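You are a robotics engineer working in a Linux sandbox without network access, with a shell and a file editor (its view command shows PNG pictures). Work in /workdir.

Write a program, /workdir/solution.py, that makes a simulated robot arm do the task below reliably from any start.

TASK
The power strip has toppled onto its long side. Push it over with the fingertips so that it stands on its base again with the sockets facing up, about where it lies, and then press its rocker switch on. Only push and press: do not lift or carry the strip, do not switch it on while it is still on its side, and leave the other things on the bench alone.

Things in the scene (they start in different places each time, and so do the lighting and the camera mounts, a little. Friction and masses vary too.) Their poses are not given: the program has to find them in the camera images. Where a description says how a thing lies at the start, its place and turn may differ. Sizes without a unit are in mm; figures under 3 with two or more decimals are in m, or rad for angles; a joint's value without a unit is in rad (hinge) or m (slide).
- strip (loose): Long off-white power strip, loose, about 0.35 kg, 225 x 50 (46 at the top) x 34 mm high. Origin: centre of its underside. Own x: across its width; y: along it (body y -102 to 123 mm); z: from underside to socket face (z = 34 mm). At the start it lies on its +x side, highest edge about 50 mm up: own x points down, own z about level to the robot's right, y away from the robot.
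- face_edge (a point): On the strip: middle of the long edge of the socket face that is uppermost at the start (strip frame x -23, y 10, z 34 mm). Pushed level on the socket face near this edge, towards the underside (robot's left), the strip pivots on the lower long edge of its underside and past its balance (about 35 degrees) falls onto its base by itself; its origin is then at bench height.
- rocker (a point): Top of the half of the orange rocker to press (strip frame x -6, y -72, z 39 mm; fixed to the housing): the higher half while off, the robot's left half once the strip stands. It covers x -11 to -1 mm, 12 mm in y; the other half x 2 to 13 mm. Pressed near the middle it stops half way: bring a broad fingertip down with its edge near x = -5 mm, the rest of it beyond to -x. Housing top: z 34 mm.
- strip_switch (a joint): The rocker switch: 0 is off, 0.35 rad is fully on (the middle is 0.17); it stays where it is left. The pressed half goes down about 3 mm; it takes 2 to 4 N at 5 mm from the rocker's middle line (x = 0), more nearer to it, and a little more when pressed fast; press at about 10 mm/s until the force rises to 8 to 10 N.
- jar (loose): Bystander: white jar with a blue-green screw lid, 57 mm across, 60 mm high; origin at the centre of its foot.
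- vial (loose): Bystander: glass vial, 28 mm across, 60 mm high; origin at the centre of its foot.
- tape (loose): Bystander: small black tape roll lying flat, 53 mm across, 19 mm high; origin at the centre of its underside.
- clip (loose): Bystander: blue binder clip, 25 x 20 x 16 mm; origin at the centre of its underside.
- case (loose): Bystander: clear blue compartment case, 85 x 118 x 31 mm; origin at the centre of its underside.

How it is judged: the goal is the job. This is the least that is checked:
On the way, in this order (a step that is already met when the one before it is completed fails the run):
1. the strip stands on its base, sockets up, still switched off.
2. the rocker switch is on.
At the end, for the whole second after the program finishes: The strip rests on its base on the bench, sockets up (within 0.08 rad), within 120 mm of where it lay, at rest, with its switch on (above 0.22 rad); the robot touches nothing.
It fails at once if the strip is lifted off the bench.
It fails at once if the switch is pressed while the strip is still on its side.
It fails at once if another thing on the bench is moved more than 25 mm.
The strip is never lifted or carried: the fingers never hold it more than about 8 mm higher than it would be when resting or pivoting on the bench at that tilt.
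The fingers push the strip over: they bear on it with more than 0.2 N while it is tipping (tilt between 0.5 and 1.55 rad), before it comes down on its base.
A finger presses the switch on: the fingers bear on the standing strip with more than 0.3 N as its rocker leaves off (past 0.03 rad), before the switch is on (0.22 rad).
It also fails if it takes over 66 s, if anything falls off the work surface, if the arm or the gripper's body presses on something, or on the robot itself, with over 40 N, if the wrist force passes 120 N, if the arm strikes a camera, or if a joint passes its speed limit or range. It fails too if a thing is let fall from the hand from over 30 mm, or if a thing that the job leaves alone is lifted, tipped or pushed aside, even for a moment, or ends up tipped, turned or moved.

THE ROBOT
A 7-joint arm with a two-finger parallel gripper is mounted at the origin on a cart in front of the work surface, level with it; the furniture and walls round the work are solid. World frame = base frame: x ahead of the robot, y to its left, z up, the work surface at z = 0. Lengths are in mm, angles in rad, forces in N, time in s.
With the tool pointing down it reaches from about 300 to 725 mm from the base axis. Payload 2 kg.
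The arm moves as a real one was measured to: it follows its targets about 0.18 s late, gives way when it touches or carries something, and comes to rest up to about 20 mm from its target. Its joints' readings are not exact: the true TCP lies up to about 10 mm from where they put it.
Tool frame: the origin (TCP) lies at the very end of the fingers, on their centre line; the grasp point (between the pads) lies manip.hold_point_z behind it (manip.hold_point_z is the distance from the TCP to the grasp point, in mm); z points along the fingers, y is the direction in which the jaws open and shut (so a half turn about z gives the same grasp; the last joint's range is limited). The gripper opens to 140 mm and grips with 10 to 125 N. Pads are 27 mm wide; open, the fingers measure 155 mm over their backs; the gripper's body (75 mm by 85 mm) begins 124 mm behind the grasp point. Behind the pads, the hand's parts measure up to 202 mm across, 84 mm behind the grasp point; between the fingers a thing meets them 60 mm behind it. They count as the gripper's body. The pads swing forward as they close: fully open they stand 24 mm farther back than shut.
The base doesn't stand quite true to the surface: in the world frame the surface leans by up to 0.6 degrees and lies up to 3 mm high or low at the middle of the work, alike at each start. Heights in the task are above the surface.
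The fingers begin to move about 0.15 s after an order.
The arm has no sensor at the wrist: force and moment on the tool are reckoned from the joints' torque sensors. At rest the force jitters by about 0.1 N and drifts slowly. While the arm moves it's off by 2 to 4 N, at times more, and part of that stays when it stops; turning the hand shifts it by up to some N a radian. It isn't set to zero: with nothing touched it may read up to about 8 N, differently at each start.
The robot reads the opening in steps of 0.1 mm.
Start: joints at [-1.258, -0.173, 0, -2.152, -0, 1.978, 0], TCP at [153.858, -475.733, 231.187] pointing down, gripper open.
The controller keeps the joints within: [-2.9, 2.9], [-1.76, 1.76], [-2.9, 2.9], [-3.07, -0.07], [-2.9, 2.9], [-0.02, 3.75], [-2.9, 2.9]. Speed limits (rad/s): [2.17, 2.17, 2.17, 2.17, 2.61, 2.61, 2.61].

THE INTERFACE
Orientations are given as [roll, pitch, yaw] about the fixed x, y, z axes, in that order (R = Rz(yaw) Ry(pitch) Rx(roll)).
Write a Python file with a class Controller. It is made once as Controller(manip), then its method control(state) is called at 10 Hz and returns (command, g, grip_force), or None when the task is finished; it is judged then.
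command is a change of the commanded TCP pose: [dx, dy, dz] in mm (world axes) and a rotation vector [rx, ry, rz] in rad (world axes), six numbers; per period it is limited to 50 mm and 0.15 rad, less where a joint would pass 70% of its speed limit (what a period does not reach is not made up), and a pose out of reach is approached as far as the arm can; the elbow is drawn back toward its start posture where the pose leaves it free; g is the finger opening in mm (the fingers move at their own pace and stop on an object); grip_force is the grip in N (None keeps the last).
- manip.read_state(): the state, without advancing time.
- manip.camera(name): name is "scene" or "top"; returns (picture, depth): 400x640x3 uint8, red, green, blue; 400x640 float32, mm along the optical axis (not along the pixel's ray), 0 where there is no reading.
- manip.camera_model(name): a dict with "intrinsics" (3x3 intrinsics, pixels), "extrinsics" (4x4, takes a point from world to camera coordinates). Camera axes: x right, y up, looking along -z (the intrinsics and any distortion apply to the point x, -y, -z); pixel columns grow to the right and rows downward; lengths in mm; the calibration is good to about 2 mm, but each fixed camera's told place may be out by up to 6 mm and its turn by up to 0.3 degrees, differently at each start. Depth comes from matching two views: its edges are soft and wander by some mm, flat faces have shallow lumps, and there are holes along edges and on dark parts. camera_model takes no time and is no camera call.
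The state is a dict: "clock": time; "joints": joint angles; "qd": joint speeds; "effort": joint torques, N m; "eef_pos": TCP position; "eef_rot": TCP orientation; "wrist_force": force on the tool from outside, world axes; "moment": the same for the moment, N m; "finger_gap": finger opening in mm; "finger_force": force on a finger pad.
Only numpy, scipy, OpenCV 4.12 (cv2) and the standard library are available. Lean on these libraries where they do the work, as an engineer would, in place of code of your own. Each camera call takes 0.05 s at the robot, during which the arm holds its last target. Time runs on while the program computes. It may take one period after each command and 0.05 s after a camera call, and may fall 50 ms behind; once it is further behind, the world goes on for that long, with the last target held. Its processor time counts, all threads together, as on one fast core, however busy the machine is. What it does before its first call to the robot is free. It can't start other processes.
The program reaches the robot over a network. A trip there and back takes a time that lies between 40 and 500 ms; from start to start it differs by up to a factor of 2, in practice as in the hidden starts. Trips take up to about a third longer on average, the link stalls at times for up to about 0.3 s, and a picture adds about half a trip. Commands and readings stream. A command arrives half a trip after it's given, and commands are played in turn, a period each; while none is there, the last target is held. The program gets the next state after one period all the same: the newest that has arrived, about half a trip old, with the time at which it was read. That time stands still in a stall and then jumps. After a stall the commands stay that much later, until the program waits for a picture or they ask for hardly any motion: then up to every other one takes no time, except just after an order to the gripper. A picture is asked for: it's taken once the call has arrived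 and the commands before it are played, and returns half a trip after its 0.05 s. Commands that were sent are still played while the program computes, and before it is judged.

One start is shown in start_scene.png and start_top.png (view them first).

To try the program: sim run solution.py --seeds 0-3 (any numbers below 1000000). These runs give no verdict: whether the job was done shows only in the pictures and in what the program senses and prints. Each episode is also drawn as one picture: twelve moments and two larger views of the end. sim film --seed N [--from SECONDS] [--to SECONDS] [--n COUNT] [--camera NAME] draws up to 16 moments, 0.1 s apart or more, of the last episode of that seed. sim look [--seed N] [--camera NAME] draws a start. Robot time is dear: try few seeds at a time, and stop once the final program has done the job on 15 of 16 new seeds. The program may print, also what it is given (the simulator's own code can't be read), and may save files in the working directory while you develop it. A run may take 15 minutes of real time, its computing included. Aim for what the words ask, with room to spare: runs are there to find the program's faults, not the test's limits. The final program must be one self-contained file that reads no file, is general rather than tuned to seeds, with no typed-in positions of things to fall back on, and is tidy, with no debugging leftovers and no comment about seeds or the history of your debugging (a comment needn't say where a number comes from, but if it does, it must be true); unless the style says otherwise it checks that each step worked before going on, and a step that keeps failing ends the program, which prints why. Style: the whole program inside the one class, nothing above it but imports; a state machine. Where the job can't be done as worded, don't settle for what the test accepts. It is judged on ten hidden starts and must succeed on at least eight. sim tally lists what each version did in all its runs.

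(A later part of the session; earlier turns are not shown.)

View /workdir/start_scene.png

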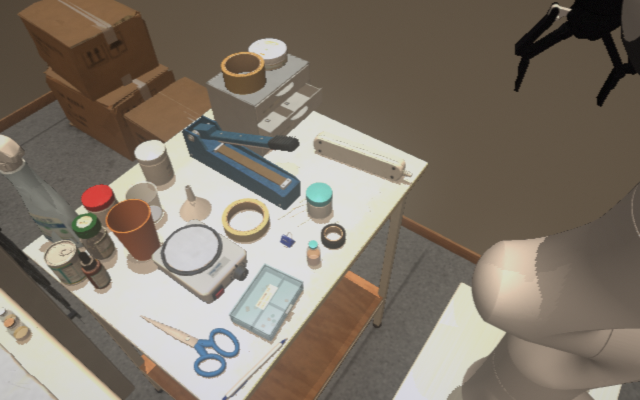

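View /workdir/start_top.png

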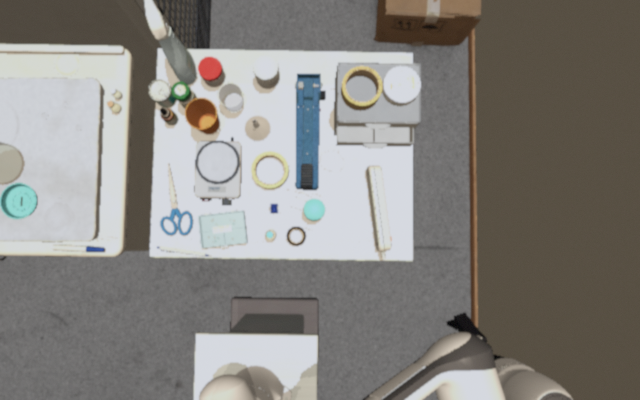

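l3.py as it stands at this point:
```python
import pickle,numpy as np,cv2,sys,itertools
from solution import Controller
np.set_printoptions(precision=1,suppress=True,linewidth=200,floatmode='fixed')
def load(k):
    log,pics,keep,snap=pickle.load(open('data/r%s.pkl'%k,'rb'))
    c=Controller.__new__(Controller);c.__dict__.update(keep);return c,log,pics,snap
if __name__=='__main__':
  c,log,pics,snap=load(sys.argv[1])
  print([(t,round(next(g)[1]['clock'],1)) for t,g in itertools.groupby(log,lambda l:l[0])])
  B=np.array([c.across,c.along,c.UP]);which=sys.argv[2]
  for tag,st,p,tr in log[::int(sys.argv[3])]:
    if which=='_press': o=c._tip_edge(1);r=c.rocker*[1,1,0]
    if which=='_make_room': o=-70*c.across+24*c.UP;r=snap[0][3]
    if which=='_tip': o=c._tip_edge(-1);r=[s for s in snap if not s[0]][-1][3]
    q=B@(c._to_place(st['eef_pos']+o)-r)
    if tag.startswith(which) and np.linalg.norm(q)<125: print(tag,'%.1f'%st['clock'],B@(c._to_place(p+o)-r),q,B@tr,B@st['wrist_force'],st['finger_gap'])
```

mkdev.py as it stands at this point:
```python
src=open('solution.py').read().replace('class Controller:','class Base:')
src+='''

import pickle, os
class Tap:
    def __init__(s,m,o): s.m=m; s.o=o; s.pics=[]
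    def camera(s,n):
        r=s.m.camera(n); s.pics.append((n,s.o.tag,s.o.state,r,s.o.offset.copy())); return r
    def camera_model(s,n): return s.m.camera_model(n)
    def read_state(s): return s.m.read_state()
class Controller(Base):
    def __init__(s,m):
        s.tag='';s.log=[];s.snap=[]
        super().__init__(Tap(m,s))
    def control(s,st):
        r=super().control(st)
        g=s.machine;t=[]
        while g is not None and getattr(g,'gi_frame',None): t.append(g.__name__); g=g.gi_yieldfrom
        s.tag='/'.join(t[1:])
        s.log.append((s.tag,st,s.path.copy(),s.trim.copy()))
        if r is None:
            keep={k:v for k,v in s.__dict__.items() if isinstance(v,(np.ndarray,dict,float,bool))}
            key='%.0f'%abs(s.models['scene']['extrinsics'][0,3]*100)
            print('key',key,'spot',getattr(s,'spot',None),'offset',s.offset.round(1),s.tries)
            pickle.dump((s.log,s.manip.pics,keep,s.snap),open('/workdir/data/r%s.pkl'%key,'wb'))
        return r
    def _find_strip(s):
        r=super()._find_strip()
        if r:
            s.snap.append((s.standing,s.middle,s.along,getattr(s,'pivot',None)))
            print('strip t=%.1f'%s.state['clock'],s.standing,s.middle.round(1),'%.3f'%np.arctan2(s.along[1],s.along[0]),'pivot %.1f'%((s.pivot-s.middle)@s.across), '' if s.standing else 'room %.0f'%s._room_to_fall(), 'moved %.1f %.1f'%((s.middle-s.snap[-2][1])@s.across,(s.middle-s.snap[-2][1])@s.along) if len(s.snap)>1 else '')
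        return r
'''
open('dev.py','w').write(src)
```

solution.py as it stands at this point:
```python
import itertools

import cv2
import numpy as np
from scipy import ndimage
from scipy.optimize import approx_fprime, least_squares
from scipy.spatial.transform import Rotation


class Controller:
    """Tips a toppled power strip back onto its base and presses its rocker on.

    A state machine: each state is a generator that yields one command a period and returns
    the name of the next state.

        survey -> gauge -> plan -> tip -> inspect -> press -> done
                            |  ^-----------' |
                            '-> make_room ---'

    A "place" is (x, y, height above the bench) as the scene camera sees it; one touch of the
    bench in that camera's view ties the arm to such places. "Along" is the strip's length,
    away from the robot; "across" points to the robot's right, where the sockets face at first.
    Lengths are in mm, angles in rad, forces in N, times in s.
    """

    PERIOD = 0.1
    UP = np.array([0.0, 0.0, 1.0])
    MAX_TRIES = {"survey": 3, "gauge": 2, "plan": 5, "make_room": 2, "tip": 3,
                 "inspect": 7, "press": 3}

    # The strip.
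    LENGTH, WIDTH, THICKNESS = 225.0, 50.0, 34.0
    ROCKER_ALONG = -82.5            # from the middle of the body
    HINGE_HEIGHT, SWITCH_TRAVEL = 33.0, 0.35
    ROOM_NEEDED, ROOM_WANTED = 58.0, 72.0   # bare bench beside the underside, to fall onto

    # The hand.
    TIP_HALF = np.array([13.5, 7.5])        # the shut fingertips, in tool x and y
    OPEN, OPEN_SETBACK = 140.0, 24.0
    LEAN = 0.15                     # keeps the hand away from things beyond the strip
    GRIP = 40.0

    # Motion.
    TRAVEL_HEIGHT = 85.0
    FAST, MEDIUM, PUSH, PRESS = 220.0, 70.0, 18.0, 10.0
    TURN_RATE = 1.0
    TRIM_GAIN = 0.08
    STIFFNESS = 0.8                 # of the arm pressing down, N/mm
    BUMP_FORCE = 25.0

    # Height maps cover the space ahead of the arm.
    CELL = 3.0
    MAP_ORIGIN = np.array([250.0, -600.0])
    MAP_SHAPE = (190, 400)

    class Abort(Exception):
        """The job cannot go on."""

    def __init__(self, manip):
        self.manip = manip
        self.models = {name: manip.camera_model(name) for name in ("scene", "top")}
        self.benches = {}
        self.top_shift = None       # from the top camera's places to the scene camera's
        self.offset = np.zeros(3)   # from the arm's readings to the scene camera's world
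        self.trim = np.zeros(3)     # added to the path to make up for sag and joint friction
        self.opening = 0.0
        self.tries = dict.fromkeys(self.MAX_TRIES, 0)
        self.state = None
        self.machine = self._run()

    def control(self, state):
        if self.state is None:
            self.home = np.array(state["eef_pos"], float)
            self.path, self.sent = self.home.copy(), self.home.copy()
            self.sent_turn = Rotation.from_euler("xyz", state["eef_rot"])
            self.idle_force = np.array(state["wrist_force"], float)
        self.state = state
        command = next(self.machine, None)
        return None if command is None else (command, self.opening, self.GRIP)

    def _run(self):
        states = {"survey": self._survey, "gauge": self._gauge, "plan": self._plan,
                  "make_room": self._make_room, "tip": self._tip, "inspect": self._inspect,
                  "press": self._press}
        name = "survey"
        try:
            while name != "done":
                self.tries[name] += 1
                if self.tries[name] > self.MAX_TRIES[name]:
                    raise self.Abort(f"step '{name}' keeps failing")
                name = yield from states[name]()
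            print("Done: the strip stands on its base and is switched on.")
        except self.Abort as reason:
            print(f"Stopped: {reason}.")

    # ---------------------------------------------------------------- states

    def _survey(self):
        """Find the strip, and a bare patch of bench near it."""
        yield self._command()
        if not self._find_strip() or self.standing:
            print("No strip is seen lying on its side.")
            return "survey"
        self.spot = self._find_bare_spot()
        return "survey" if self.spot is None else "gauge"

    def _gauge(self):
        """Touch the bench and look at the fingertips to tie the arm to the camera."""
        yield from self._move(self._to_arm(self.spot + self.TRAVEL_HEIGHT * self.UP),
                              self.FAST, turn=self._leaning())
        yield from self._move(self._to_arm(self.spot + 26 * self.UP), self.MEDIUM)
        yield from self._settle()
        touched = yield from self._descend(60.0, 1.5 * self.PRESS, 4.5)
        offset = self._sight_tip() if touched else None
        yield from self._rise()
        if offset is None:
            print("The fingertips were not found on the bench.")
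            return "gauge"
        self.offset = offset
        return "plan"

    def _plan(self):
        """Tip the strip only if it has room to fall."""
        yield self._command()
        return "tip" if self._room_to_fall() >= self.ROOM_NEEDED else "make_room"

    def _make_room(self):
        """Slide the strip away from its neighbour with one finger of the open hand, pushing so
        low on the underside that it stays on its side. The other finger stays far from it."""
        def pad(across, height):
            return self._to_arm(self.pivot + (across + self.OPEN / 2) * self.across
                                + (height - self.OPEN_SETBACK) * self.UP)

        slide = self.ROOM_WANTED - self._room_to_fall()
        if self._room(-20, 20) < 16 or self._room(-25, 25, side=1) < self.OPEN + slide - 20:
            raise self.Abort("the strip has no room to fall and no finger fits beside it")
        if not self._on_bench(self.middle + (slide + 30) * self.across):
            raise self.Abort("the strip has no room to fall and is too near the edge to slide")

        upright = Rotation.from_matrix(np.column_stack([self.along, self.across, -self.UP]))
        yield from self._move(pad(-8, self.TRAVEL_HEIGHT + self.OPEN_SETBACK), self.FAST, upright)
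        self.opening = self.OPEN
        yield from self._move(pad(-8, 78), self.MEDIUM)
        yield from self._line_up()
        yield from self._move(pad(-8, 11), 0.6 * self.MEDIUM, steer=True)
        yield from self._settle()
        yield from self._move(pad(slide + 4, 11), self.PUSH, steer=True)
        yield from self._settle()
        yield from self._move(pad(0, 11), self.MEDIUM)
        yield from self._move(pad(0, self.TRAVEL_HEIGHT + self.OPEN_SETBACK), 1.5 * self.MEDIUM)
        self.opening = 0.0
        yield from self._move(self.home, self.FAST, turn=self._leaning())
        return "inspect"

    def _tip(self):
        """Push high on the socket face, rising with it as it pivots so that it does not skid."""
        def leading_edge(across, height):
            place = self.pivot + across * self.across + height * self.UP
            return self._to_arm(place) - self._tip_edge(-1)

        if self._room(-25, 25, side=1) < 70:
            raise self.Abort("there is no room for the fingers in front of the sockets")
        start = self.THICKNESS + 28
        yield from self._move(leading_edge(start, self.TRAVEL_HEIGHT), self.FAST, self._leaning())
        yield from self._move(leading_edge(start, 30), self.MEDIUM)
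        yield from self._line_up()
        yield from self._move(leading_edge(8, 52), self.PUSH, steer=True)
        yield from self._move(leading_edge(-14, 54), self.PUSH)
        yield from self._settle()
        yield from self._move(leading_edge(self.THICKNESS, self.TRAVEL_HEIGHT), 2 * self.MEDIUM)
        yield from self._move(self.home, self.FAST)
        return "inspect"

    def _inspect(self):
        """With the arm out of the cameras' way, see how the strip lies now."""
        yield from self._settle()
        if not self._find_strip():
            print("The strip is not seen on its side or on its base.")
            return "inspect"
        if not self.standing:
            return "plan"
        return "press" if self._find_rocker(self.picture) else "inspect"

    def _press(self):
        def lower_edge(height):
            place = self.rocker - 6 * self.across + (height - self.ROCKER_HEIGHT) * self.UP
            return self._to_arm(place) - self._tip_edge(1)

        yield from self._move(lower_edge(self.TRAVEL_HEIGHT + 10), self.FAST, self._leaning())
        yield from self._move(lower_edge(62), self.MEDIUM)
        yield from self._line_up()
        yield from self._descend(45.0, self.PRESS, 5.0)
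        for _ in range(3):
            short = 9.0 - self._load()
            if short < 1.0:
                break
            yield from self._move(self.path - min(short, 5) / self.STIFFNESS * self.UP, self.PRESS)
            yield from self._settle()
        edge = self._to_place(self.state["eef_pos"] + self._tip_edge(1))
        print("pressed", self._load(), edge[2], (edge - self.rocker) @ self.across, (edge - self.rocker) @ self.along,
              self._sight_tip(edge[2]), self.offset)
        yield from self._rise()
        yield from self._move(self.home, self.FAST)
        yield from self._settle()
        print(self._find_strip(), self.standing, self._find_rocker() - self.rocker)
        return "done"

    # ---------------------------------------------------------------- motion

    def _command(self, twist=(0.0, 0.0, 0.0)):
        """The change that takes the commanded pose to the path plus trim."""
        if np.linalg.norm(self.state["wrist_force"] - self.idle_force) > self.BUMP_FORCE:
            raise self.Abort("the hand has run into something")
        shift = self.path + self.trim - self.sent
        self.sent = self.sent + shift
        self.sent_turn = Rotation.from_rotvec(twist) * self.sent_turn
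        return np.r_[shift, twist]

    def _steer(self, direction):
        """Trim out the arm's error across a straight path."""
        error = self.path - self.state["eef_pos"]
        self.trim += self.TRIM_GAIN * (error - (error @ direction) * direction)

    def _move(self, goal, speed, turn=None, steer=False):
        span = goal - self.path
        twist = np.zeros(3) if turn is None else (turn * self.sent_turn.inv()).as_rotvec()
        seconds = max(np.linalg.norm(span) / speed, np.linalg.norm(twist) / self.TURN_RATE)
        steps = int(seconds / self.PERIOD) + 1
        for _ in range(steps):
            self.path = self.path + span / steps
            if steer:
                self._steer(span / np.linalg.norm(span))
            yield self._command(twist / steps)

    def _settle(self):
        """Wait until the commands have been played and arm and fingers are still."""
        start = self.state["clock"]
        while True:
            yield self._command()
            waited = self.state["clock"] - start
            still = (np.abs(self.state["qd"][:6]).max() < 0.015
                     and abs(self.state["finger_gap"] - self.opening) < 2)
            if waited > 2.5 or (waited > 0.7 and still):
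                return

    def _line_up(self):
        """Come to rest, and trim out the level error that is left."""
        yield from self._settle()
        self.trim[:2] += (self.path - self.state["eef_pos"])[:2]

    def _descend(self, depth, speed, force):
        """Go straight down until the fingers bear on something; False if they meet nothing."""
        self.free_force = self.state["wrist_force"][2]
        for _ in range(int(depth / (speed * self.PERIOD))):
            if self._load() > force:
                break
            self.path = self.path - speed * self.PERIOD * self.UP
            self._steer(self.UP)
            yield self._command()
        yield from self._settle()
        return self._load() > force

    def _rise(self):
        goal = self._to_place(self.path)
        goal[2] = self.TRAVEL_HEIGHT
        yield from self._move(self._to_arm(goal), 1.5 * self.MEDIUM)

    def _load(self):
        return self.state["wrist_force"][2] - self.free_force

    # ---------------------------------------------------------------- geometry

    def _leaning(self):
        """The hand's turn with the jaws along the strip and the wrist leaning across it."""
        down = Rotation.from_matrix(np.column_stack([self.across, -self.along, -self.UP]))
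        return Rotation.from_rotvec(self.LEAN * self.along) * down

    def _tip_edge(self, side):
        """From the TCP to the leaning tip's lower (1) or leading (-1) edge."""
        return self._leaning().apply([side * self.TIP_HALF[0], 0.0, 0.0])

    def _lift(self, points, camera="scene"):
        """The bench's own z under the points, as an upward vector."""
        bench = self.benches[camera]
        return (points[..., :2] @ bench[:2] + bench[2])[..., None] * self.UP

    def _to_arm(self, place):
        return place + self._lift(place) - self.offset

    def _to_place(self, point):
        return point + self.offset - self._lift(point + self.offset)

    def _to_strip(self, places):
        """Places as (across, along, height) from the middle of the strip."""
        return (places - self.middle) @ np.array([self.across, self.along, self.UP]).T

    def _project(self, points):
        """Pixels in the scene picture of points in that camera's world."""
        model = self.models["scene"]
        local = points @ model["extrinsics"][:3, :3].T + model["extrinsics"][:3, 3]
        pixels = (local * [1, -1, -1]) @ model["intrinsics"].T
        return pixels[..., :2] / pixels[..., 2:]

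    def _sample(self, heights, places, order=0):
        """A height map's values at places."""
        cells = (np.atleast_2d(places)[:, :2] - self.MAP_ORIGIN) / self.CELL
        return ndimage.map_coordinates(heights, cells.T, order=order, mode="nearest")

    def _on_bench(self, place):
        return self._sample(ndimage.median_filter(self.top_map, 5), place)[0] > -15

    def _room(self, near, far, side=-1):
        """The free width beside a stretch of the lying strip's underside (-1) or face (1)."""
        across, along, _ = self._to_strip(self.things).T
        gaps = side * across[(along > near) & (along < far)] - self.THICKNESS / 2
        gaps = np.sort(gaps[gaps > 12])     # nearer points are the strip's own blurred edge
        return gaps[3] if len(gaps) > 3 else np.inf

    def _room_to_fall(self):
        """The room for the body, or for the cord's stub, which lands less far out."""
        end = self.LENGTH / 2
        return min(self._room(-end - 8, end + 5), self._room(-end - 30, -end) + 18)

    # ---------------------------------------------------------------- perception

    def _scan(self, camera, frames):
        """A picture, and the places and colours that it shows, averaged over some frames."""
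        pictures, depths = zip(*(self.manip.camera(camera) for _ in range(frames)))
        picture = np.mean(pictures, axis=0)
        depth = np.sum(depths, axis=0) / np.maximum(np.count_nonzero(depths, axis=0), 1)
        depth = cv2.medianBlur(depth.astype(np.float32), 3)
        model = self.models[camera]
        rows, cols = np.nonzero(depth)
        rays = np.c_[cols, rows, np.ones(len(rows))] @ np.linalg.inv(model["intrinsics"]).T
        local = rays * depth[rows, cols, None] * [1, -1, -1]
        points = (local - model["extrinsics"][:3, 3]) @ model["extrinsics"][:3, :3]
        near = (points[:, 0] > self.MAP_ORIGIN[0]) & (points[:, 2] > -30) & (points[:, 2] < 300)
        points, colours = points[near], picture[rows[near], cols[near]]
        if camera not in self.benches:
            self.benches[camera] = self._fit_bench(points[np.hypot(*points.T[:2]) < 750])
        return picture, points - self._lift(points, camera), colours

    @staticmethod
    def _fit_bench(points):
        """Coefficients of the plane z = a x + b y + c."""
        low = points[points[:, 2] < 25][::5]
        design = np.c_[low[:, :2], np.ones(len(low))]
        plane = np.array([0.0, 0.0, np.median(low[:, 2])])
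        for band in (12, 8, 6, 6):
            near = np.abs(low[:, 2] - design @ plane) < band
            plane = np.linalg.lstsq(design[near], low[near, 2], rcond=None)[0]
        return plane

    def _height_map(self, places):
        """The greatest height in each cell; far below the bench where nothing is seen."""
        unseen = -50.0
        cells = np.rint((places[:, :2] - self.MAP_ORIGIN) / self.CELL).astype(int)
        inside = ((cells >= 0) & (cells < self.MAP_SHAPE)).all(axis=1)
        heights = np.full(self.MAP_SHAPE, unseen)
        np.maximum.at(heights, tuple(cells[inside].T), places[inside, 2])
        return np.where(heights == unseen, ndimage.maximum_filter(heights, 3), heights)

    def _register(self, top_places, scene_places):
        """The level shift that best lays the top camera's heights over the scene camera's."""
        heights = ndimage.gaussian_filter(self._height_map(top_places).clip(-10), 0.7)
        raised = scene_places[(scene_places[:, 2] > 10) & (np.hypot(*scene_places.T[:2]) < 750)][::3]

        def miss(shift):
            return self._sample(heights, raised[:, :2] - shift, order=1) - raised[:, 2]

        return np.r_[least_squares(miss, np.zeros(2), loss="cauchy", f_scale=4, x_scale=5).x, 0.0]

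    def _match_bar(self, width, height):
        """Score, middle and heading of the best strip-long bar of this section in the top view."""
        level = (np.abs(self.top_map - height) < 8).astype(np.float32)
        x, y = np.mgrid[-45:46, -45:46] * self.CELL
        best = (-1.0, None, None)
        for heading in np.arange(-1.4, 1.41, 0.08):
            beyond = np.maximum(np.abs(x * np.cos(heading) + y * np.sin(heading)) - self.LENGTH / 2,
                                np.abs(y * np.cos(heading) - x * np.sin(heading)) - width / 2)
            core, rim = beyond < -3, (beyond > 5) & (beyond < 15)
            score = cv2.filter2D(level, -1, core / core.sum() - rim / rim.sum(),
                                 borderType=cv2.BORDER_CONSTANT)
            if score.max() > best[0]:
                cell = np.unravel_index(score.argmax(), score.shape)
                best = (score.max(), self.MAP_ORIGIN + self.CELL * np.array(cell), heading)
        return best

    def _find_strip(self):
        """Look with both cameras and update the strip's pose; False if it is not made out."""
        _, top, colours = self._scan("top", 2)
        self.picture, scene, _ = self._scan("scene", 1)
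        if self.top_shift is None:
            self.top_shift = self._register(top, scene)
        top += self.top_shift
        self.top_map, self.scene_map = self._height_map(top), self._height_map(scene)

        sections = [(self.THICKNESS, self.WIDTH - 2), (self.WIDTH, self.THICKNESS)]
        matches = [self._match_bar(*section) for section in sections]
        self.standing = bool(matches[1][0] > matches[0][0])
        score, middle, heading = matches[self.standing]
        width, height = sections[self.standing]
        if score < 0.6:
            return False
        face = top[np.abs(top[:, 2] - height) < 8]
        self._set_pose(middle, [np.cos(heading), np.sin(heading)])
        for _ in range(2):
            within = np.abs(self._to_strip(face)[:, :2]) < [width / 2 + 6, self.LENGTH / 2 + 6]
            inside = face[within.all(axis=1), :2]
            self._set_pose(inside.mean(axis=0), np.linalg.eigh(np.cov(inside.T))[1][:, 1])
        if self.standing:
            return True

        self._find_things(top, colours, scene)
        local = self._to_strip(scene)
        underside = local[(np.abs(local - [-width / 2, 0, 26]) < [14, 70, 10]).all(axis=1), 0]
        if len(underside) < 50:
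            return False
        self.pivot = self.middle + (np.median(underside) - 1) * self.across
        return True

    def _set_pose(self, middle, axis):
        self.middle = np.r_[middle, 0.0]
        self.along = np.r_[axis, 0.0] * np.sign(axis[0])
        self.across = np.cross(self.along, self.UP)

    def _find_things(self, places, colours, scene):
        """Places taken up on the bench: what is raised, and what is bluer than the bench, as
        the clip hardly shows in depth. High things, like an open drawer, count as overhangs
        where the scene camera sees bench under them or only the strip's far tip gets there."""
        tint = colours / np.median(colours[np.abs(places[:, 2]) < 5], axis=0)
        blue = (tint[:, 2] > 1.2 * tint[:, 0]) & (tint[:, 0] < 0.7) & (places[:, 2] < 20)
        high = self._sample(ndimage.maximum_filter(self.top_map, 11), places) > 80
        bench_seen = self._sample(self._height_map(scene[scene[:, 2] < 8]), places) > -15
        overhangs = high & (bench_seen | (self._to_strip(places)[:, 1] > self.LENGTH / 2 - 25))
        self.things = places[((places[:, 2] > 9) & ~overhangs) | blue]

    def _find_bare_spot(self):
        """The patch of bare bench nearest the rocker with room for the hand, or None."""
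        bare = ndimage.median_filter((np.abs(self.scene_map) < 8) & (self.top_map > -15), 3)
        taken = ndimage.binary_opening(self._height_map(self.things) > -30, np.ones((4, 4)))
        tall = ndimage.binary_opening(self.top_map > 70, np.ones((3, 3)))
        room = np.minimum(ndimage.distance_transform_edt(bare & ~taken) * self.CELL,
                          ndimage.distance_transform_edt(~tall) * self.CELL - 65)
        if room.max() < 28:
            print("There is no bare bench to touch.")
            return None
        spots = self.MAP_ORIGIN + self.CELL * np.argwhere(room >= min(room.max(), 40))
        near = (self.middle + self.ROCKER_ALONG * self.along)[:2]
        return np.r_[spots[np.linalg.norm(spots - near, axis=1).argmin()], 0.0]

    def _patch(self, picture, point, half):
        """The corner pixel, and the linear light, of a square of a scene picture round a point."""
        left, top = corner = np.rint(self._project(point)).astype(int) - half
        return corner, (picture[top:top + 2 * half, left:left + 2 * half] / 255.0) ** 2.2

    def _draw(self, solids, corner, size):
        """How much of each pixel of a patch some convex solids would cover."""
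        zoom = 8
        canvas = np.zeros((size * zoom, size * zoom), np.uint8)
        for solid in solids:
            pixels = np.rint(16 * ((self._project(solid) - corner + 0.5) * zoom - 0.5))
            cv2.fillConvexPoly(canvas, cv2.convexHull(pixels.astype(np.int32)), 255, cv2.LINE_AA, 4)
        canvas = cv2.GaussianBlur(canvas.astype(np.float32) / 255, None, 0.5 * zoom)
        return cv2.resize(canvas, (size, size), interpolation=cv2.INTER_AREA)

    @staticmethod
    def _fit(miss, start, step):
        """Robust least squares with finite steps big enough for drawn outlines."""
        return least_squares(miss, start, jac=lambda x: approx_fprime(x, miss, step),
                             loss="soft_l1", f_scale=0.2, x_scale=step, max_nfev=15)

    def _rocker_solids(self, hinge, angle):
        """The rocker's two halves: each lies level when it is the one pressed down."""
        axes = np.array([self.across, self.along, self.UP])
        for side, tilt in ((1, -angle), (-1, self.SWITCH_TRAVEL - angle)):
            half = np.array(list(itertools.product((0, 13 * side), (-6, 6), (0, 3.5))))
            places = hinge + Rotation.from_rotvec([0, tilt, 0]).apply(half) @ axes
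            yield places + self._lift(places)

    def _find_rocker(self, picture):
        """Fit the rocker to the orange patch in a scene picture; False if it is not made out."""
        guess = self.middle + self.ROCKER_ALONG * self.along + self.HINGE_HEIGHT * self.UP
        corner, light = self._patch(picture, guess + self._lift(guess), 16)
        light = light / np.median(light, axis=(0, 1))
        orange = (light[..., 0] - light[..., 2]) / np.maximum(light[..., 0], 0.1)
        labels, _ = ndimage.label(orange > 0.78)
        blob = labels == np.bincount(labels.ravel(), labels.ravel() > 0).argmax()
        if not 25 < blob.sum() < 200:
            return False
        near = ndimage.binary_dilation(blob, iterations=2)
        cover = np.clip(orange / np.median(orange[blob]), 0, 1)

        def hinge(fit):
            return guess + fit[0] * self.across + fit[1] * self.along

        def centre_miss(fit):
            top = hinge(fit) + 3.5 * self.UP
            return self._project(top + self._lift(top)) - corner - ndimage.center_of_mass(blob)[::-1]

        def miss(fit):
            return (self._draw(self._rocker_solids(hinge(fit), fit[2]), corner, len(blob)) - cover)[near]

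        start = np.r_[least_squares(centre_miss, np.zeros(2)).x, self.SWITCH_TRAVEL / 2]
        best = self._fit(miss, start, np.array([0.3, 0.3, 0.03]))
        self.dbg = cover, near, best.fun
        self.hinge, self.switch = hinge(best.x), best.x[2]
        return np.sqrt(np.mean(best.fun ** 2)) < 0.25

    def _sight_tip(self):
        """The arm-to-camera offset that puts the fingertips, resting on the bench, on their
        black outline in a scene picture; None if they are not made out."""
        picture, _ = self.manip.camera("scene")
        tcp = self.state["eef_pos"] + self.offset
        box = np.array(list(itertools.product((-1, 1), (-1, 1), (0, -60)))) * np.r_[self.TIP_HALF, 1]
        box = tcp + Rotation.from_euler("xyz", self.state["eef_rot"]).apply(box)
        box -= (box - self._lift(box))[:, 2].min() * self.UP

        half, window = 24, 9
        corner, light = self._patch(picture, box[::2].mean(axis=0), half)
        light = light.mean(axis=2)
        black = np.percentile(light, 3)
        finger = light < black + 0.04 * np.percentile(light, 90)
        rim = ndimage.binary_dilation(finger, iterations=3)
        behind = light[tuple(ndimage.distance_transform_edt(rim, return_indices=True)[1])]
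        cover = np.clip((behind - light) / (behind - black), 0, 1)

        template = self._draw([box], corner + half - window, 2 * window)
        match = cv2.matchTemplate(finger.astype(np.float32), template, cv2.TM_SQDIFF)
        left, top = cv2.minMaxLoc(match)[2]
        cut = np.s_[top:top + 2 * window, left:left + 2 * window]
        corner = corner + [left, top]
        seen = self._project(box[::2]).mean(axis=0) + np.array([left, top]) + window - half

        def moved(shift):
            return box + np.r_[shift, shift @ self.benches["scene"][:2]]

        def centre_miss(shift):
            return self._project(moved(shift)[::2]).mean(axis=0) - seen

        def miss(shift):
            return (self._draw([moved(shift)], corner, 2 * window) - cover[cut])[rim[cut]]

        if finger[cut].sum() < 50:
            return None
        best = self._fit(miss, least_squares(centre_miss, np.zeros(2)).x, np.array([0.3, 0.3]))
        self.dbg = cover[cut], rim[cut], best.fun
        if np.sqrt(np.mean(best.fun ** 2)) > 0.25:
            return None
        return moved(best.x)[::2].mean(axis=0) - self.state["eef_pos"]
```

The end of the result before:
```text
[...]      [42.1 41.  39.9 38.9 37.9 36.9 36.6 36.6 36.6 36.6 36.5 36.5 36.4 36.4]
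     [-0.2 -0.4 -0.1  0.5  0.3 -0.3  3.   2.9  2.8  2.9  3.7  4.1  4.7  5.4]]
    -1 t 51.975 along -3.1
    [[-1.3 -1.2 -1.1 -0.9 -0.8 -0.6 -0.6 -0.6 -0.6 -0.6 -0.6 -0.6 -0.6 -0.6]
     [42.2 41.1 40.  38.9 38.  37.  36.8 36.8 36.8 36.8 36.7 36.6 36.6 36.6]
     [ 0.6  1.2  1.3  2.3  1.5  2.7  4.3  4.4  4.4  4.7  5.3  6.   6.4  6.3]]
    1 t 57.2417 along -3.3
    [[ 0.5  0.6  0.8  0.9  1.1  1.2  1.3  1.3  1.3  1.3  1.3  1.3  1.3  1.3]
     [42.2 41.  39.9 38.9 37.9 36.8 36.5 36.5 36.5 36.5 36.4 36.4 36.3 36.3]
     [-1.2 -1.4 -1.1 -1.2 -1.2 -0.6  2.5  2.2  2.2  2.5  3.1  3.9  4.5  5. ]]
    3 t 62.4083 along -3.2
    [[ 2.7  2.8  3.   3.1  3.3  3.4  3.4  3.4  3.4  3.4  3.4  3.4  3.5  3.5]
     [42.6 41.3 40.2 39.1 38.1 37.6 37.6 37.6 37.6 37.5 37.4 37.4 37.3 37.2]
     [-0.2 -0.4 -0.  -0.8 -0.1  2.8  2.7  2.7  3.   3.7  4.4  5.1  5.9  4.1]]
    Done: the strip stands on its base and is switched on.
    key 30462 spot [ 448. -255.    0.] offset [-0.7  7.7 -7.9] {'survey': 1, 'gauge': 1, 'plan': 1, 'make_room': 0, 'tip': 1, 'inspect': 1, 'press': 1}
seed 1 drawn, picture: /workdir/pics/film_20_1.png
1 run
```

```bash
cd /workdir; cat > l7.py <<'E'
from l3 import *
from scipy.spatial.transform import Rotation as Rot
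from scipy import ndimage,optimize
np.set_printoptions(precision=2)
def rocker(c,xy,ang,L,w,V,top,hz):
    B=np.array([c.across,c.along,c.UP]);out=[]
    for sd in(1,-1):
        P=np.array([[x*sd,y,top-hz+V*x/12] for x in(0,L) for y in(-w,w)]);Q=P*[1,1,0]
        R=Rot.from_rotvec([0,.175-ang,0]);P=R.apply(P)+[0,0,hz];Q=R.apply(Q)+[0,0,hz]
        t=np.clip((P[:,2:]-34)/(P[:,2:]-Q[:,2:]),0,1);P=np.r_[P,P+t*(Q-P)]
        P=P@B+np.r_[xy,0];out.append(P+c._lift(P))
    return out
D=[]
for k in sys.argv[1:]:
    k,states=k.split(':')
    c,log,pics,snap=load(k);sp=[p for p in pics if p[0]=='scene' and p[2]['eef_pos'][2]>150]
    for p,a in zip(sp[-len(states):],states):
        c._find_rocker(p[3][0]);g=c.middle+c.ROCKER_ALONG*c.along+33*c.UP;cn=np.rint(c._project(g+c._lift(g))).astype(int)-16
        D.append((k,c,c.hinge[:2].copy(),cn,c.dbg[0],c.dbg[1],.35*int(a)))
ks=sorted({d[0] for d in D})
def f(q):
    return np.concatenate([(c._draw(rocker(c,h0[k]+q[5+2*ks.index(k):][:2],a,*q[:5]),cn,32)-cov)[m] for k,c,h,cn,cov,m,a in D])
h0={d[0]:d[2] for d in D}
r=optimize.least_squares(f,[12,6,0,37.5,30.5]+[0,0]*len(ks),jac=lambda q:optimize.approx_fprime(q,f,.25),loss='soft_l1',f_scale=.2);print(r.x,r.fun.std())
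for P in (r.x[:5],[12,6,0,37.5,30.5]):
  for k,c,h,cn,cov,m,a in D:
    g=lambda q:(c._draw(rocker(c,h+q[:2],q[2],*P),cn,32)-cov)[m]
    b=c._fit(g,[0,0,.17],np.array([.3,.3,.03]));print(k,a,'ang %.2f across %.1f along %.1f rms %.3f'%(b.x[2],b.x[:2]@c.across[:2],b.x[:2]@c.along[:2],b.fun.std()))
E
python3 - <<'E'
import pickle
l=pickle.load(open('/workdir/data/r30462.pkl','rb'));print([(p[0],p[1]) for p in l[1]])
E
python3 l7.py 30508:01 26876:00 30462:0
```

```text
[('top', '_survey'), ('top', '_survey'), ('scene', '_survey'), ('scene', '_gauge/_descend/_settle'), ('top', '_inspect/_settle'), ('top', '_inspect/_settle'), ('scene', '_inspect/_settle'), ('scene', '_press/_descend/_settle'), ('scene', '_press/_descend/_settle'), ('scene', '_press/_descend/_settle'), ('scene', '_press/_descend/_settle'), ('scene', '_press/_descend/_settle'), ('scene', '_press/_descend/_settle'), ('scene', '_press/_descend/_settle')]
[12.09  6.29  1.36 36.01 31.76  0.25 -1.47 -0.01 -1.08  0.12 -0.77] 0.059289789210313214
30508 0.0 ang 0.02 across 1.2 along 0.3 rms 0.053
30508 0.35 ang 0.28 across 0.6 along 0.2 rms 0.055
26876 0.0 ang 0.01 across 1.5 along 0.2 rms 0.054
26876 0.0 ang -0.01 across 1.6 along 0.2 rms 0.054
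30462 0.0 ang 0.02 across 1.0 along 0.4 rms 0.066
30508 0.0 ang 0.04 across 0.8 along 0.1 rms 0.056
30508 0.35 ang 0.30 across 0.8 along -0.0 rms 0.055
26876 0.0 ang 0.04 across 1.1 along 0.0 rms 0.064
26876 0.0 ang -0.00 across 1.3 along 0.0 rms 0.063
30462 0.0 ang 0.03 across 0.7 along 0.1 rms 0.077
```

```bash
cd /workdir; python3 - <<'E'
s=open('solution.py').read()
def rep(a,b):
    global s
    assert a in s,a
    s=s.replace(a,b)
def between(a,b,new):
    global s
    i=s.index(a);j=s.index(b,i);s=s[:i]+new+s[j:]
between("    def _rocker_solids","    def _find_rocker",'''    def _rocker_solid(self, hinge, angle):
        """The corners of the part of the rocker that stands proud of the housing."""
        corners = np.array(list(itertools.product((-12, 12), (-6, 6), (3.5, 7.0))))
        corners = Rotation.from_rotvec([0, self.SWITCH_MIDDLE - angle, 0]).apply(corners)
        places = hinge + corners @ np.array([self.across, self.along, self.UP])
        places[::2, 2] = self.THICKNESS
        return places + self._lift(places)

''')
between("    def _draw","    @staticmethod\n    def _fit(",'''    def _draw(self, solid, corner, size):
        """How much of each pixel of a patch a convex solid would cover."""
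        zoom = 8
        canvas = np.zeros((size * zoom, size * zoom), np.uint8)
        pixels = np.rint(16 * ((self._project(solid) - corner + 0.5) * zoom - 0.5))
        cv2.fillConvexPoly(canvas, cv2.convexHull(pixels.astype(np.int32)), 255, cv2.LINE_AA, 4)
        canvas = cv2.GaussianBlur(canvas.astype(np.float32) / 255, None, 0.5 * zoom)
        return cv2.resize(canvas, (size, size), interpolation=cv2.INTER_AREA)

''')
rep("_rocker_solids","_rocker_solid");rep("_draw([box]","_draw(box");rep("_draw([moved(shift)]","_draw(moved(shift)")
rep("    HINGE_HEIGHT, SWITCH_TRAVEL = 33.0, 0.35\n","    HINGE_HEIGHT = 30.5\n    SWITCH_MIDDLE, SWITCH_ON = 0.175, 0.22\n")
rep("self.SWITCH_TRAVEL / 2","self.SWITCH_MIDDLE");rep("hinge(fit) + 3.5 * self.UP","hinge(fit) + 6 * self.UP")
between("        yield from self._move(pad(-8, 11)","        self.opening = 0.0\n        yield",'''        yield from self._move(pad(-8, 10), 0.6 * self.MEDIUM, steer=True)
        yield from self._settle()
        yield from self._move(pad(slide + 4, 10), self.PUSH, steer=True)
        yield from self._settle()
        yield from self._move(pad(slide - 18, 22), self.MEDIUM)
        yield from self._move(pad(slide - 18, self.TRAVEL_HEIGHT + self.OPEN_SETBACK), 2 * self.MEDIUM)
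''')
between('        return "press" if self._find_rocker',"    # ---------------------------------------------------------------- motion",'''        if not self._find_rocker(self.picture):
            print("The rocker is not made out.")
            return "inspect"
        return "press"

    def _press(self):
        """Bring the fingertips' lower edge down on the rocker's high half, to 8 to 10 N."""
        def lower_edge(height):
            place = self.hinge + self.aim * self.across + (height - self.HINGE_HEIGHT) * self.UP
            return self._to_arm(place) - self._tip_edge(1)

        if self.state["clock"] > self.TIME_LIMIT - 11:
            raise self.Abort("there is no time left to press the rocker")
        yield from self._move(lower_edge(self.TRAVEL_HEIGHT + 10), self.FAST, self._leaning())
        yield from self._move(lower_edge(60), self.MEDIUM)
        yield from self._line_up()
        if (yield from self._descend(50.0, self.PRESS, 5.0)) and self._load() < 8.0:
            deeper = (9.0 - self._load()) / self.STIFFNESS
            yield from self._move(self.path - deeper * self.UP, self.PRESS)
            yield from self._settle()
        # Stopping at the housing's height means the edge came down short of the rocker.
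        height = self._to_place(self.state["eef_pos"] + self._tip_edge(1))[2]
        self.aim += 3.0 if height < self.THICKNESS + 1.2 else -2.5
        yield from self._rise()
        yield from self._move(self.home, self.FAST)
        return "verify"

    def _verify(self):
        """Read the rocker's tilt from a picture."""
        yield from self._settle()
        if not self._find_rocker(self.manip.camera("scene")[0]):
            print("The rocker is not where it was.")
            return "inspect"
        if self.switch < self.SWITCH_ON:
            print("The switch is not on yet.")
            return "press"
        return "done"

''')
rep('"press": self._press}','"press": self._press, "verify": self._verify}')
rep('"inspect": 7, "press": 3}','"inspect": 7, "press": 3, "verify": 3}\n    TIME_LIMIT = 66.0')
rep("        self.opening = 0.0\n        self.tries","        self.aim = -4.0             # where the fingers' edge lands, across from the rocker's hinge\n        self.opening = 0.0\n        self.tries")
rep('''        survey -> gauge -> plan -> tip -> inspect -> press -> done
                            |  ^-----------' |
                            '-> make_room ---'
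''','''        survey -> gauge -> plan -> make_room or tip -> inspect
        inspect -> plan (strip on its side) or press (strip on its base)
        press -> verify -> done, or press again
''')
open('solution.py','w').write(s)
m=open('mkdev.py').read()
m=m.replace("    def _find_strip(s):",'''    def _find_rocker(s,p):
        r=super()._find_rocker(p)
        print('rocker',r,s.hinge.round(1),'angle %.2f'%s.switch,'rel',s._to_strip(s.hinge).round(1)[:2]); return r
    def _rise(s):
        if hasattr(s,'hinge'):
            e=s._to_place(s.state['eef_pos']+s._tip_edge(1));print('pressed %.1f N  across %.1f along %.1f z %.1f'%(s._load(),(e-s.hinge)@s.across,(e-s.hinge)@s.along,e[2]))
        yield from super()._rise()
    def _find_strip(s):''')
open('mkdev.py','w').write(m)
E
python3 mkdev.py; for s in 16 14 11; do sim run dev.py --seeds $s; done
```

```bash
cd /workdir; python3 -c "
import cv2,numpy as np
a=cv2.imread('pics/part_1_16.png');print(a.shape)
T=[cv2.resize(a[r*300+60:r*300+190,c*400+160:c*400+300],None,fx=3.2,fy=3.2,interpolation=cv2.INTER_CUBIC) for r in range(3) for c in range(3)][:8]
cv2.imwrite('b.png',np.vstack([np.hstack(T[:4]),np.hstack(T[4:])]))"
```

View /workdir/b.png

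```text
seed 16: ran (55.71 s, 0.75 s of it while the program computed)
  peaks (forces smoothed over 0.04 s; joint_speed as a share of its limit): {'wrist_N': 7.47, 'joint_speed': 0.37}
  printed:
    strip t=0.1 False [ 493.4 -261.4    0. ] 0.011 pivot -17.7 room 25 
    strip t=24.8 False [ 503.9 -309.     0. ] 0.009 pivot -16.9 room 72 moved 47.6 10.0
    strip t=39.9 True [ 500.1 -263.     0. ] 0.031 pivot 29.2  moved -46.0 -2.4
    rocker True [ 422.8 -263.4   30.5] angle 0.06 rel [ -2.  -77.3]
    pressed 8.7 N  across -5.3 along 2.1 z 36.0
    rocker True [ 422.8 -263.9   30.5] angle 0.39 rel [ -1.4 -77.3]
    Done: the strip stands on its base and is switched on.
    key 26876 spot [ 406. -198.    0.] offset [-5.6 13.1 -3.6] {'survey': 1, 'gauge': 1, 'plan': 2, 'make_room': 1, 'tip': 1, 'inspect': 2, 'press': 1, 'verify': 1}
seed 16 drawn, picture: /workdir/pics/film_21_16.png
1 run
seed 14: stopped at 42.08 s: the program stopped with an error, or used up its computing time (42.08 s, 0.51 s of it while the program computed)
  peaks (forces smoothed over 0.04 s; joint_speed as a share of its limit): {'wrist_N': 7.87, 'joint_speed': 0.37}
  printed:
    Traceback (most recent call last):
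      File "/workdir/dev.py", line 579, in control
        r=super().control(st)
      File "/workdir/dev.py", line 81, in control
        command = next(self.machine, None)
      File "/workdir/dev.py", line 94, in _run
        name = yield from states[name]()
               ^^^^^^^^^^^^^^^^^^^^^^^^^
      File "/workdir/dev.py", line 185, in _inspect
        if not self._find_rocker(self.picture):
               ~~~~~~~~~~~~~~~~~^^^^^^^^^^^^^^
      File "/workdir/dev.py", line 592, in _find_rocker
        print('rocker',r,s.hinge.round(1),'angle %.2f'%s.switch,'rel',s._to_strip(s.hinge).round(1)[:2]); return r
                         ^^^^^^^
    AttributeError: 'Controller' object has no attribute 'hinge'. Did you mean: 'things'?
    strip t=0.1 False [ 509.7 -310.     0. ] 0.477 pivot -17.3 room 41 
    strip t=25.9 False [ 530.7 -339.3    0. ] 0.487 pivot -16.1 room 76 moved 35.6 4.9
    strip t=41.5 True [ 505.9 -301.     0. ] 0.488 pivot 29.4  moved -45.4 -4.0
seed 14 drawn, picture: /workdir/pics/film_22_14.png
1 run
seed 11: ran (25.12 s, 0.53 s of it while the program computed)
  peaks (forces smoothed over 0.04 s; joint_speed as a share of its limit): {'wrist_N': 7.71, 'joint_speed': 0.37}
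  printed:
    strip t=0.1 False [ 519.7 -326.3    0. ] -0.240 pivot -14.9 room 138 
    strip t=22.9 False [ 525.6 -298.1    0. ] -0.251 pivot -17.6 room 107 moved -28.8 -1.3
    Stopped: there is no room for the fingers in front of the sockets.
    key 27321 spot [ 448. -246.    0.] offset [-9.2  5.9 -2.5] {'survey': 1, 'gauge': 1, 'plan': 2, 'make_room': 0, 'tip': 2, 'inspect': 1, 'press': 0, 'verify': 0}
seed 11 drawn, picture: /workdir/pics/film_23_11.png
1 run
```

```text
(900, 1200, 3)
```

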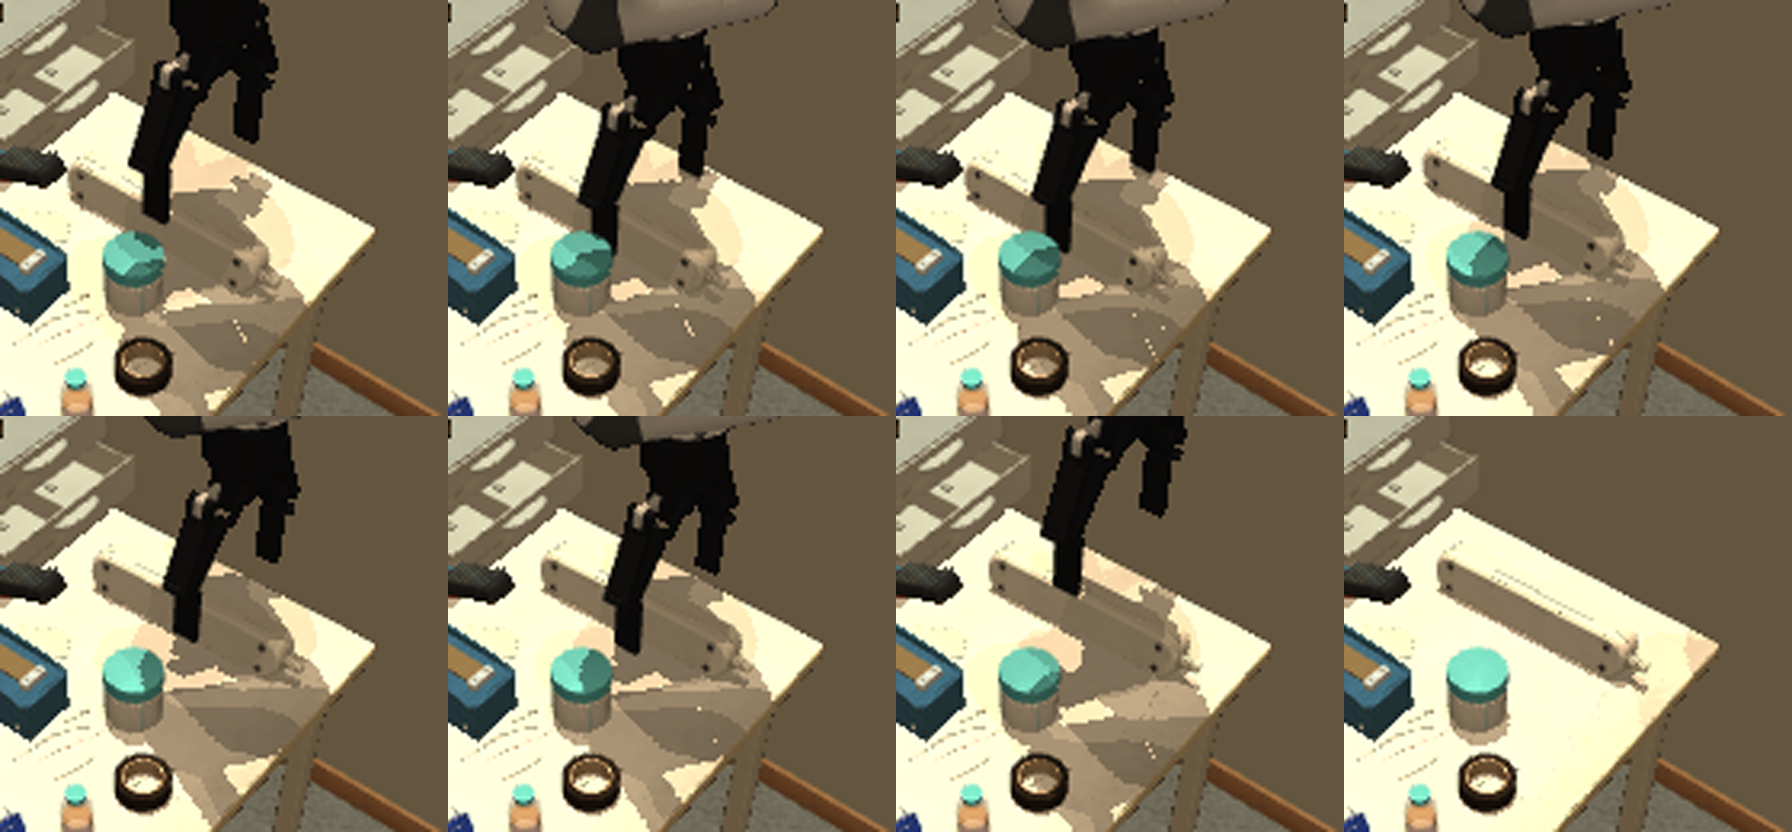

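```bash
cd /workdir; python3 l3.py 27321 _tip 2; sim film --seed 11 --from 15 --to 21 --n 9; python3 -c "
import pickle,cv2,numpy as np
log,pics,keep,snap=pickle.load(open('data/r27321.pkl','rb'))
sp=[p[3][0] for p in pics if p[0]=='scene']
a=cv2.imread('pics/film_22_14.png')
cv2.imwrite('b.png',np.hstack([cv2.resize(p[80:210,290:440,::-1],None,fx=4,fy=4,interpolation=cv2.INTER_CUBIC) for p in (sp[0],sp[-1])]+[cv2.resize(a[790:920,900:1050],None,fx=4,fy=4,interpolation=cv2.INTER_CUBIC)]))"
```

View /workdir/b.png

```text
[('_survey', 0.0), ('_gauge/_move', 0.1), ('_gauge/_settle', 3.6), ('_gauge/_descend', 6.2), ('_gauge/_descend/_settle', 8.3), ('_gauge/_rise/_rise/_move', 9.0), ('_plan', 10.2), ('_tip/_move', 10.3), ('_tip/_line_up/_settle', 11.9), ('_tip/_move', 12.7), ('_tip/_settle', 17.3), ('_tip/_move', 18.0), ('_inspect/_settle', 20.3), ('_plan', 22.9), ('', 23.7)]
_tip/_move 10.4 [  0.6 -73.4  84.6] [-27.8 -88.2  68.7] [-1.3  7.0  0.0] [-1.6 -2.3 -1.4] -0.0
_tip/_move 10.6 [ 31.6 -48.3  84.8] [-23.7 -84.6  80.9] [-1.3  7.0  0.0] [-1.0 -3.2 -2.6] -0.0
_tip/_move 10.8 [ 62.6 -23.1  84.9] [ -1.0 -67.5  88.5] [-1.3  7.0  0.0] [-1.0 -2.7 -0.5] -0.0
_tip/_move 11.0 [93.5  2.0 85.0] [ 30.2 -43.3  88.8] [-1.3  7.0  0.0] [ 0.2 -2.2 -1.3] -0.0
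_tip/_move 11.2 [93.5  2.0 71.2] [ 60.2 -19.6  86.7] [-1.3  7.0  0.0] [-0.7 -3.9 -2.1] -0.0
_tip/_move 11.4 [93.5  2.0 57.5] [87.5  3.3 82.2] [-1.3  7.0  0.0] [ 0.1 -2.0 -0.4] -0.0
_tip/_move 11.6 [93.5  2.0 43.7] [91.4  6.0 66.6] [-1.3  7.0  0.0] [-0.0 -2.4 -1.9] -0.0
_tip/_move 11.8 [93.5  2.0 30.0] [89.2  1.3 53.0] [-1.3  7.0  0.0] [-0.3 -2.8 -0.9] -0.0
_tip/_line_up/_settle 12.0 [93.5  2.0 30.0] [89.3  1.3 42.0] [-1.3  7.0  0.0] [-0.1 -2.5 -0.1] -0.0
_tip/_line_up/_settle 12.2 [93.5  2.0 30.0] [89.3  2.0 30.3] [-1.3  7.0  0.0] [-0.0 -2.2 -0.9] -0.0
_tip/_line_up/_settle 12.4 [93.5  2.0 30.0] [89.0  1.9 27.6] [-1.3  7.0  0.0] [ 0.3 -2.1 -0.6] -0.0
_tip/_line_up/_settle 12.6 [93.5  2.0 30.0] [88.9  2.1 27.6] [-1.3  7.0  0.0] [ 0.1 -2.2 -0.9] -0.0
_tip/_move 12.8 [90.3  1.9 31.3] [89.1  2.1 27.7] [3.5 6.8 0.6] [ 0.2 -2.0 -1.3] -0.0
_tip/_move 13.0 [87.0  1.9 32.7] [90.1  2.0 27.9] [3.7 6.8 1.1] [-0.5 -2.4 -2.2] -0.0
_tip/_move 13.1 [83.7  1.9 34.0] [91.2  2.3 28.5] [3.9 6.8 1.5] [-1.3 -2.6 -1.7] -0.0
_tip/_move 13.4 [80.5  1.8 35.3] [88.2  3.8 28.8] [4.0 6.6 1.9] [-0.3 -3.3 -2.2] -0.0
_tip/_move 13.6 [77.2  1.8 36.7] [85.6  4.9 28.9] [4.3 6.1 2.4] [-0.5 -3.3 -2.3] 0.0
_tip/_move 13.8 [73.9  1.8 38.0] [83.5  6.2 29.8] [4.5 5.5 3.1] [ 0.5 -3.4 -3.0] -0.0
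_tip/_move 14.0 [70.6  1.7 39.3] [81.8  8.0 32.0] [4.7 4.6 3.5] [-0.2 -3.2 -3.0] -0.0
_tip/_move 14.2 [67.4  1.7 40.7] [80.1  9.9 34.4] [4.8 3.4 3.7] [ 0.1 -2.9 -1.7] -0.0
_tip/_move 14.4 [64.1  1.7 42.0] [78.3 11.3 36.4] [4.8 1.9 3.7] [-0.8 -3.3 -1.6] -0.0
_tip/_move 14.6 [60.8  1.6 43.3] [75.4 10.3 37.8] [4.8 0.5 3.6] [ 1.0 -2.3 -1.2] -0.0
_tip/_move 14.8 [57.5  1.6 44.7] [72.2  8.4 39.3] [ 4.8 -0.7  3.5] [-0.0 -2.0  0.1] -0.0
_tip/_move 15.0 [54.3  1.5 46.0] [68.9  6.3 40.9] [ 4.8 -1.5  3.4] [-0.4 -2.4 -0.5] -0.0
_tip/_move 15.1 [51.0  1.5 47.3] [66.7  5.1 42.1] [ 4.7 -2.1  3.3] [ 0.5 -2.3 -1.3] 0.0
_tip/_move 15.4 [47.7  1.5 48.7] [63.2  3.9 44.1] [ 4.6 -2.5  3.1] [ 0.6 -2.1 -1.0] 0.0
_tip/_move 15.6 [44.5  1.4 50.0] [62.2  3.7 45.0] [ 4.5 -2.9  2.8] [ 1.1 -2.1 -1.6] 0.0
_tip/_move 15.8 [41.2  1.4 51.3] [60.1  3.7 46.3] [ 4.4 -3.2  2.4] [ 1.9 -1.1 -1.0] 0.0
_tip/_move 15.9 [37.9  1.4 52.2] [57.1  3.7 48.1] [ 4.3 -3.4  2.2] [ 1.3 -1.4 -0.9] 0.0
_tip/_move 16.2 [34.5  1.3 52.5] [53.2  3.6 50.1] [ 4.3 -3.4  2.2] [ 1.6 -1.3 -1.0] 0.0
_tip/_move 16.4 [31.1  1.3 52.8] [49.7  3.5 51.5] [ 4.3 -3.4  2.2] [ 0.9 -0.8 -0.5] 0.0
_tip/_move 16.6 [27.7  1.3 53.1] [45.5  2.5 52.0] [ 4.3 -3.4  2.2] [ 0.9 -2.3 -1.4] 0.0
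_tip/_move 16.8 [24.3  1.2 53.4] [41.1  1.4 51.6] [ 4.3 -3.4  2.2] [ 0.7 -2.9 -1.5] 0.0
_tip/_move 17.0 [20.9  1.2 53.7] [36.5  0.3 50.7] [ 4.3 -3.4  2.2] [-0.2 -2.6 -2.0] 0.0
_tip/_move 17.2 [17.5  1.2 54.0] [32.4 -0.4 49.9] [ 4.3 -3.4  2.2] [ 2.3 -2.8 -1.9] 0.0
_tip/_settle 17.4 [17.5  1.2 54.0] [31.0 -0.4 50.4] [ 4.3 -3.4  2.2] [ 2.6 -3.2 -2.9] -0.0
_tip/_settle 17.6 [17.5  1.2 54.0] [28.3 -0.6 51.0] [ 4.3 -3.4  2.2] [ 1.4 -1.4 -3.2] -0.0
_tip/_settle 17.8 [17.5  1.2 54.0] [26.2 -0.7 51.3] [ 4.3 -3.4  2.2] [ 0.5 -0.9 -3.0] -0.0
_tip/_move 18.0 [27.1  1.3 60.2] [26.1 -0.7 51.2] [ 4.3 -3.4  2.2] [ 0.5 -0.9 -2.9] -0.0
_tip/_move 18.2 [46.3  1.5 72.6] [26.1 -0.7 51.3] [ 4.3 -3.4  2.2] [ 0.4 -0.9 -3.3] -0.0
_tip/_move 18.4 [65.5  1.7 85.0] [32.4 -0.1 55.9] [ 4.3 -3.4  2.2] [-1.2 -2.0 -2.5] -0.0
_tip/_move 18.5 [ 86.5 -32.9 100.3] [51.0  2.3 66.8] [ 4.3 -3.4  2.2] [-0.3 -2.3 -2.4] -0.0
_tip/_move 18.8 [107.5 -67.4 115.6] [73.7 -2.8 80.3] [ 4.3 -3.4  2.2] [-2.5 -2.7 -0.2] -0.0
picture: /workdir/pics/part_2_11.png
```

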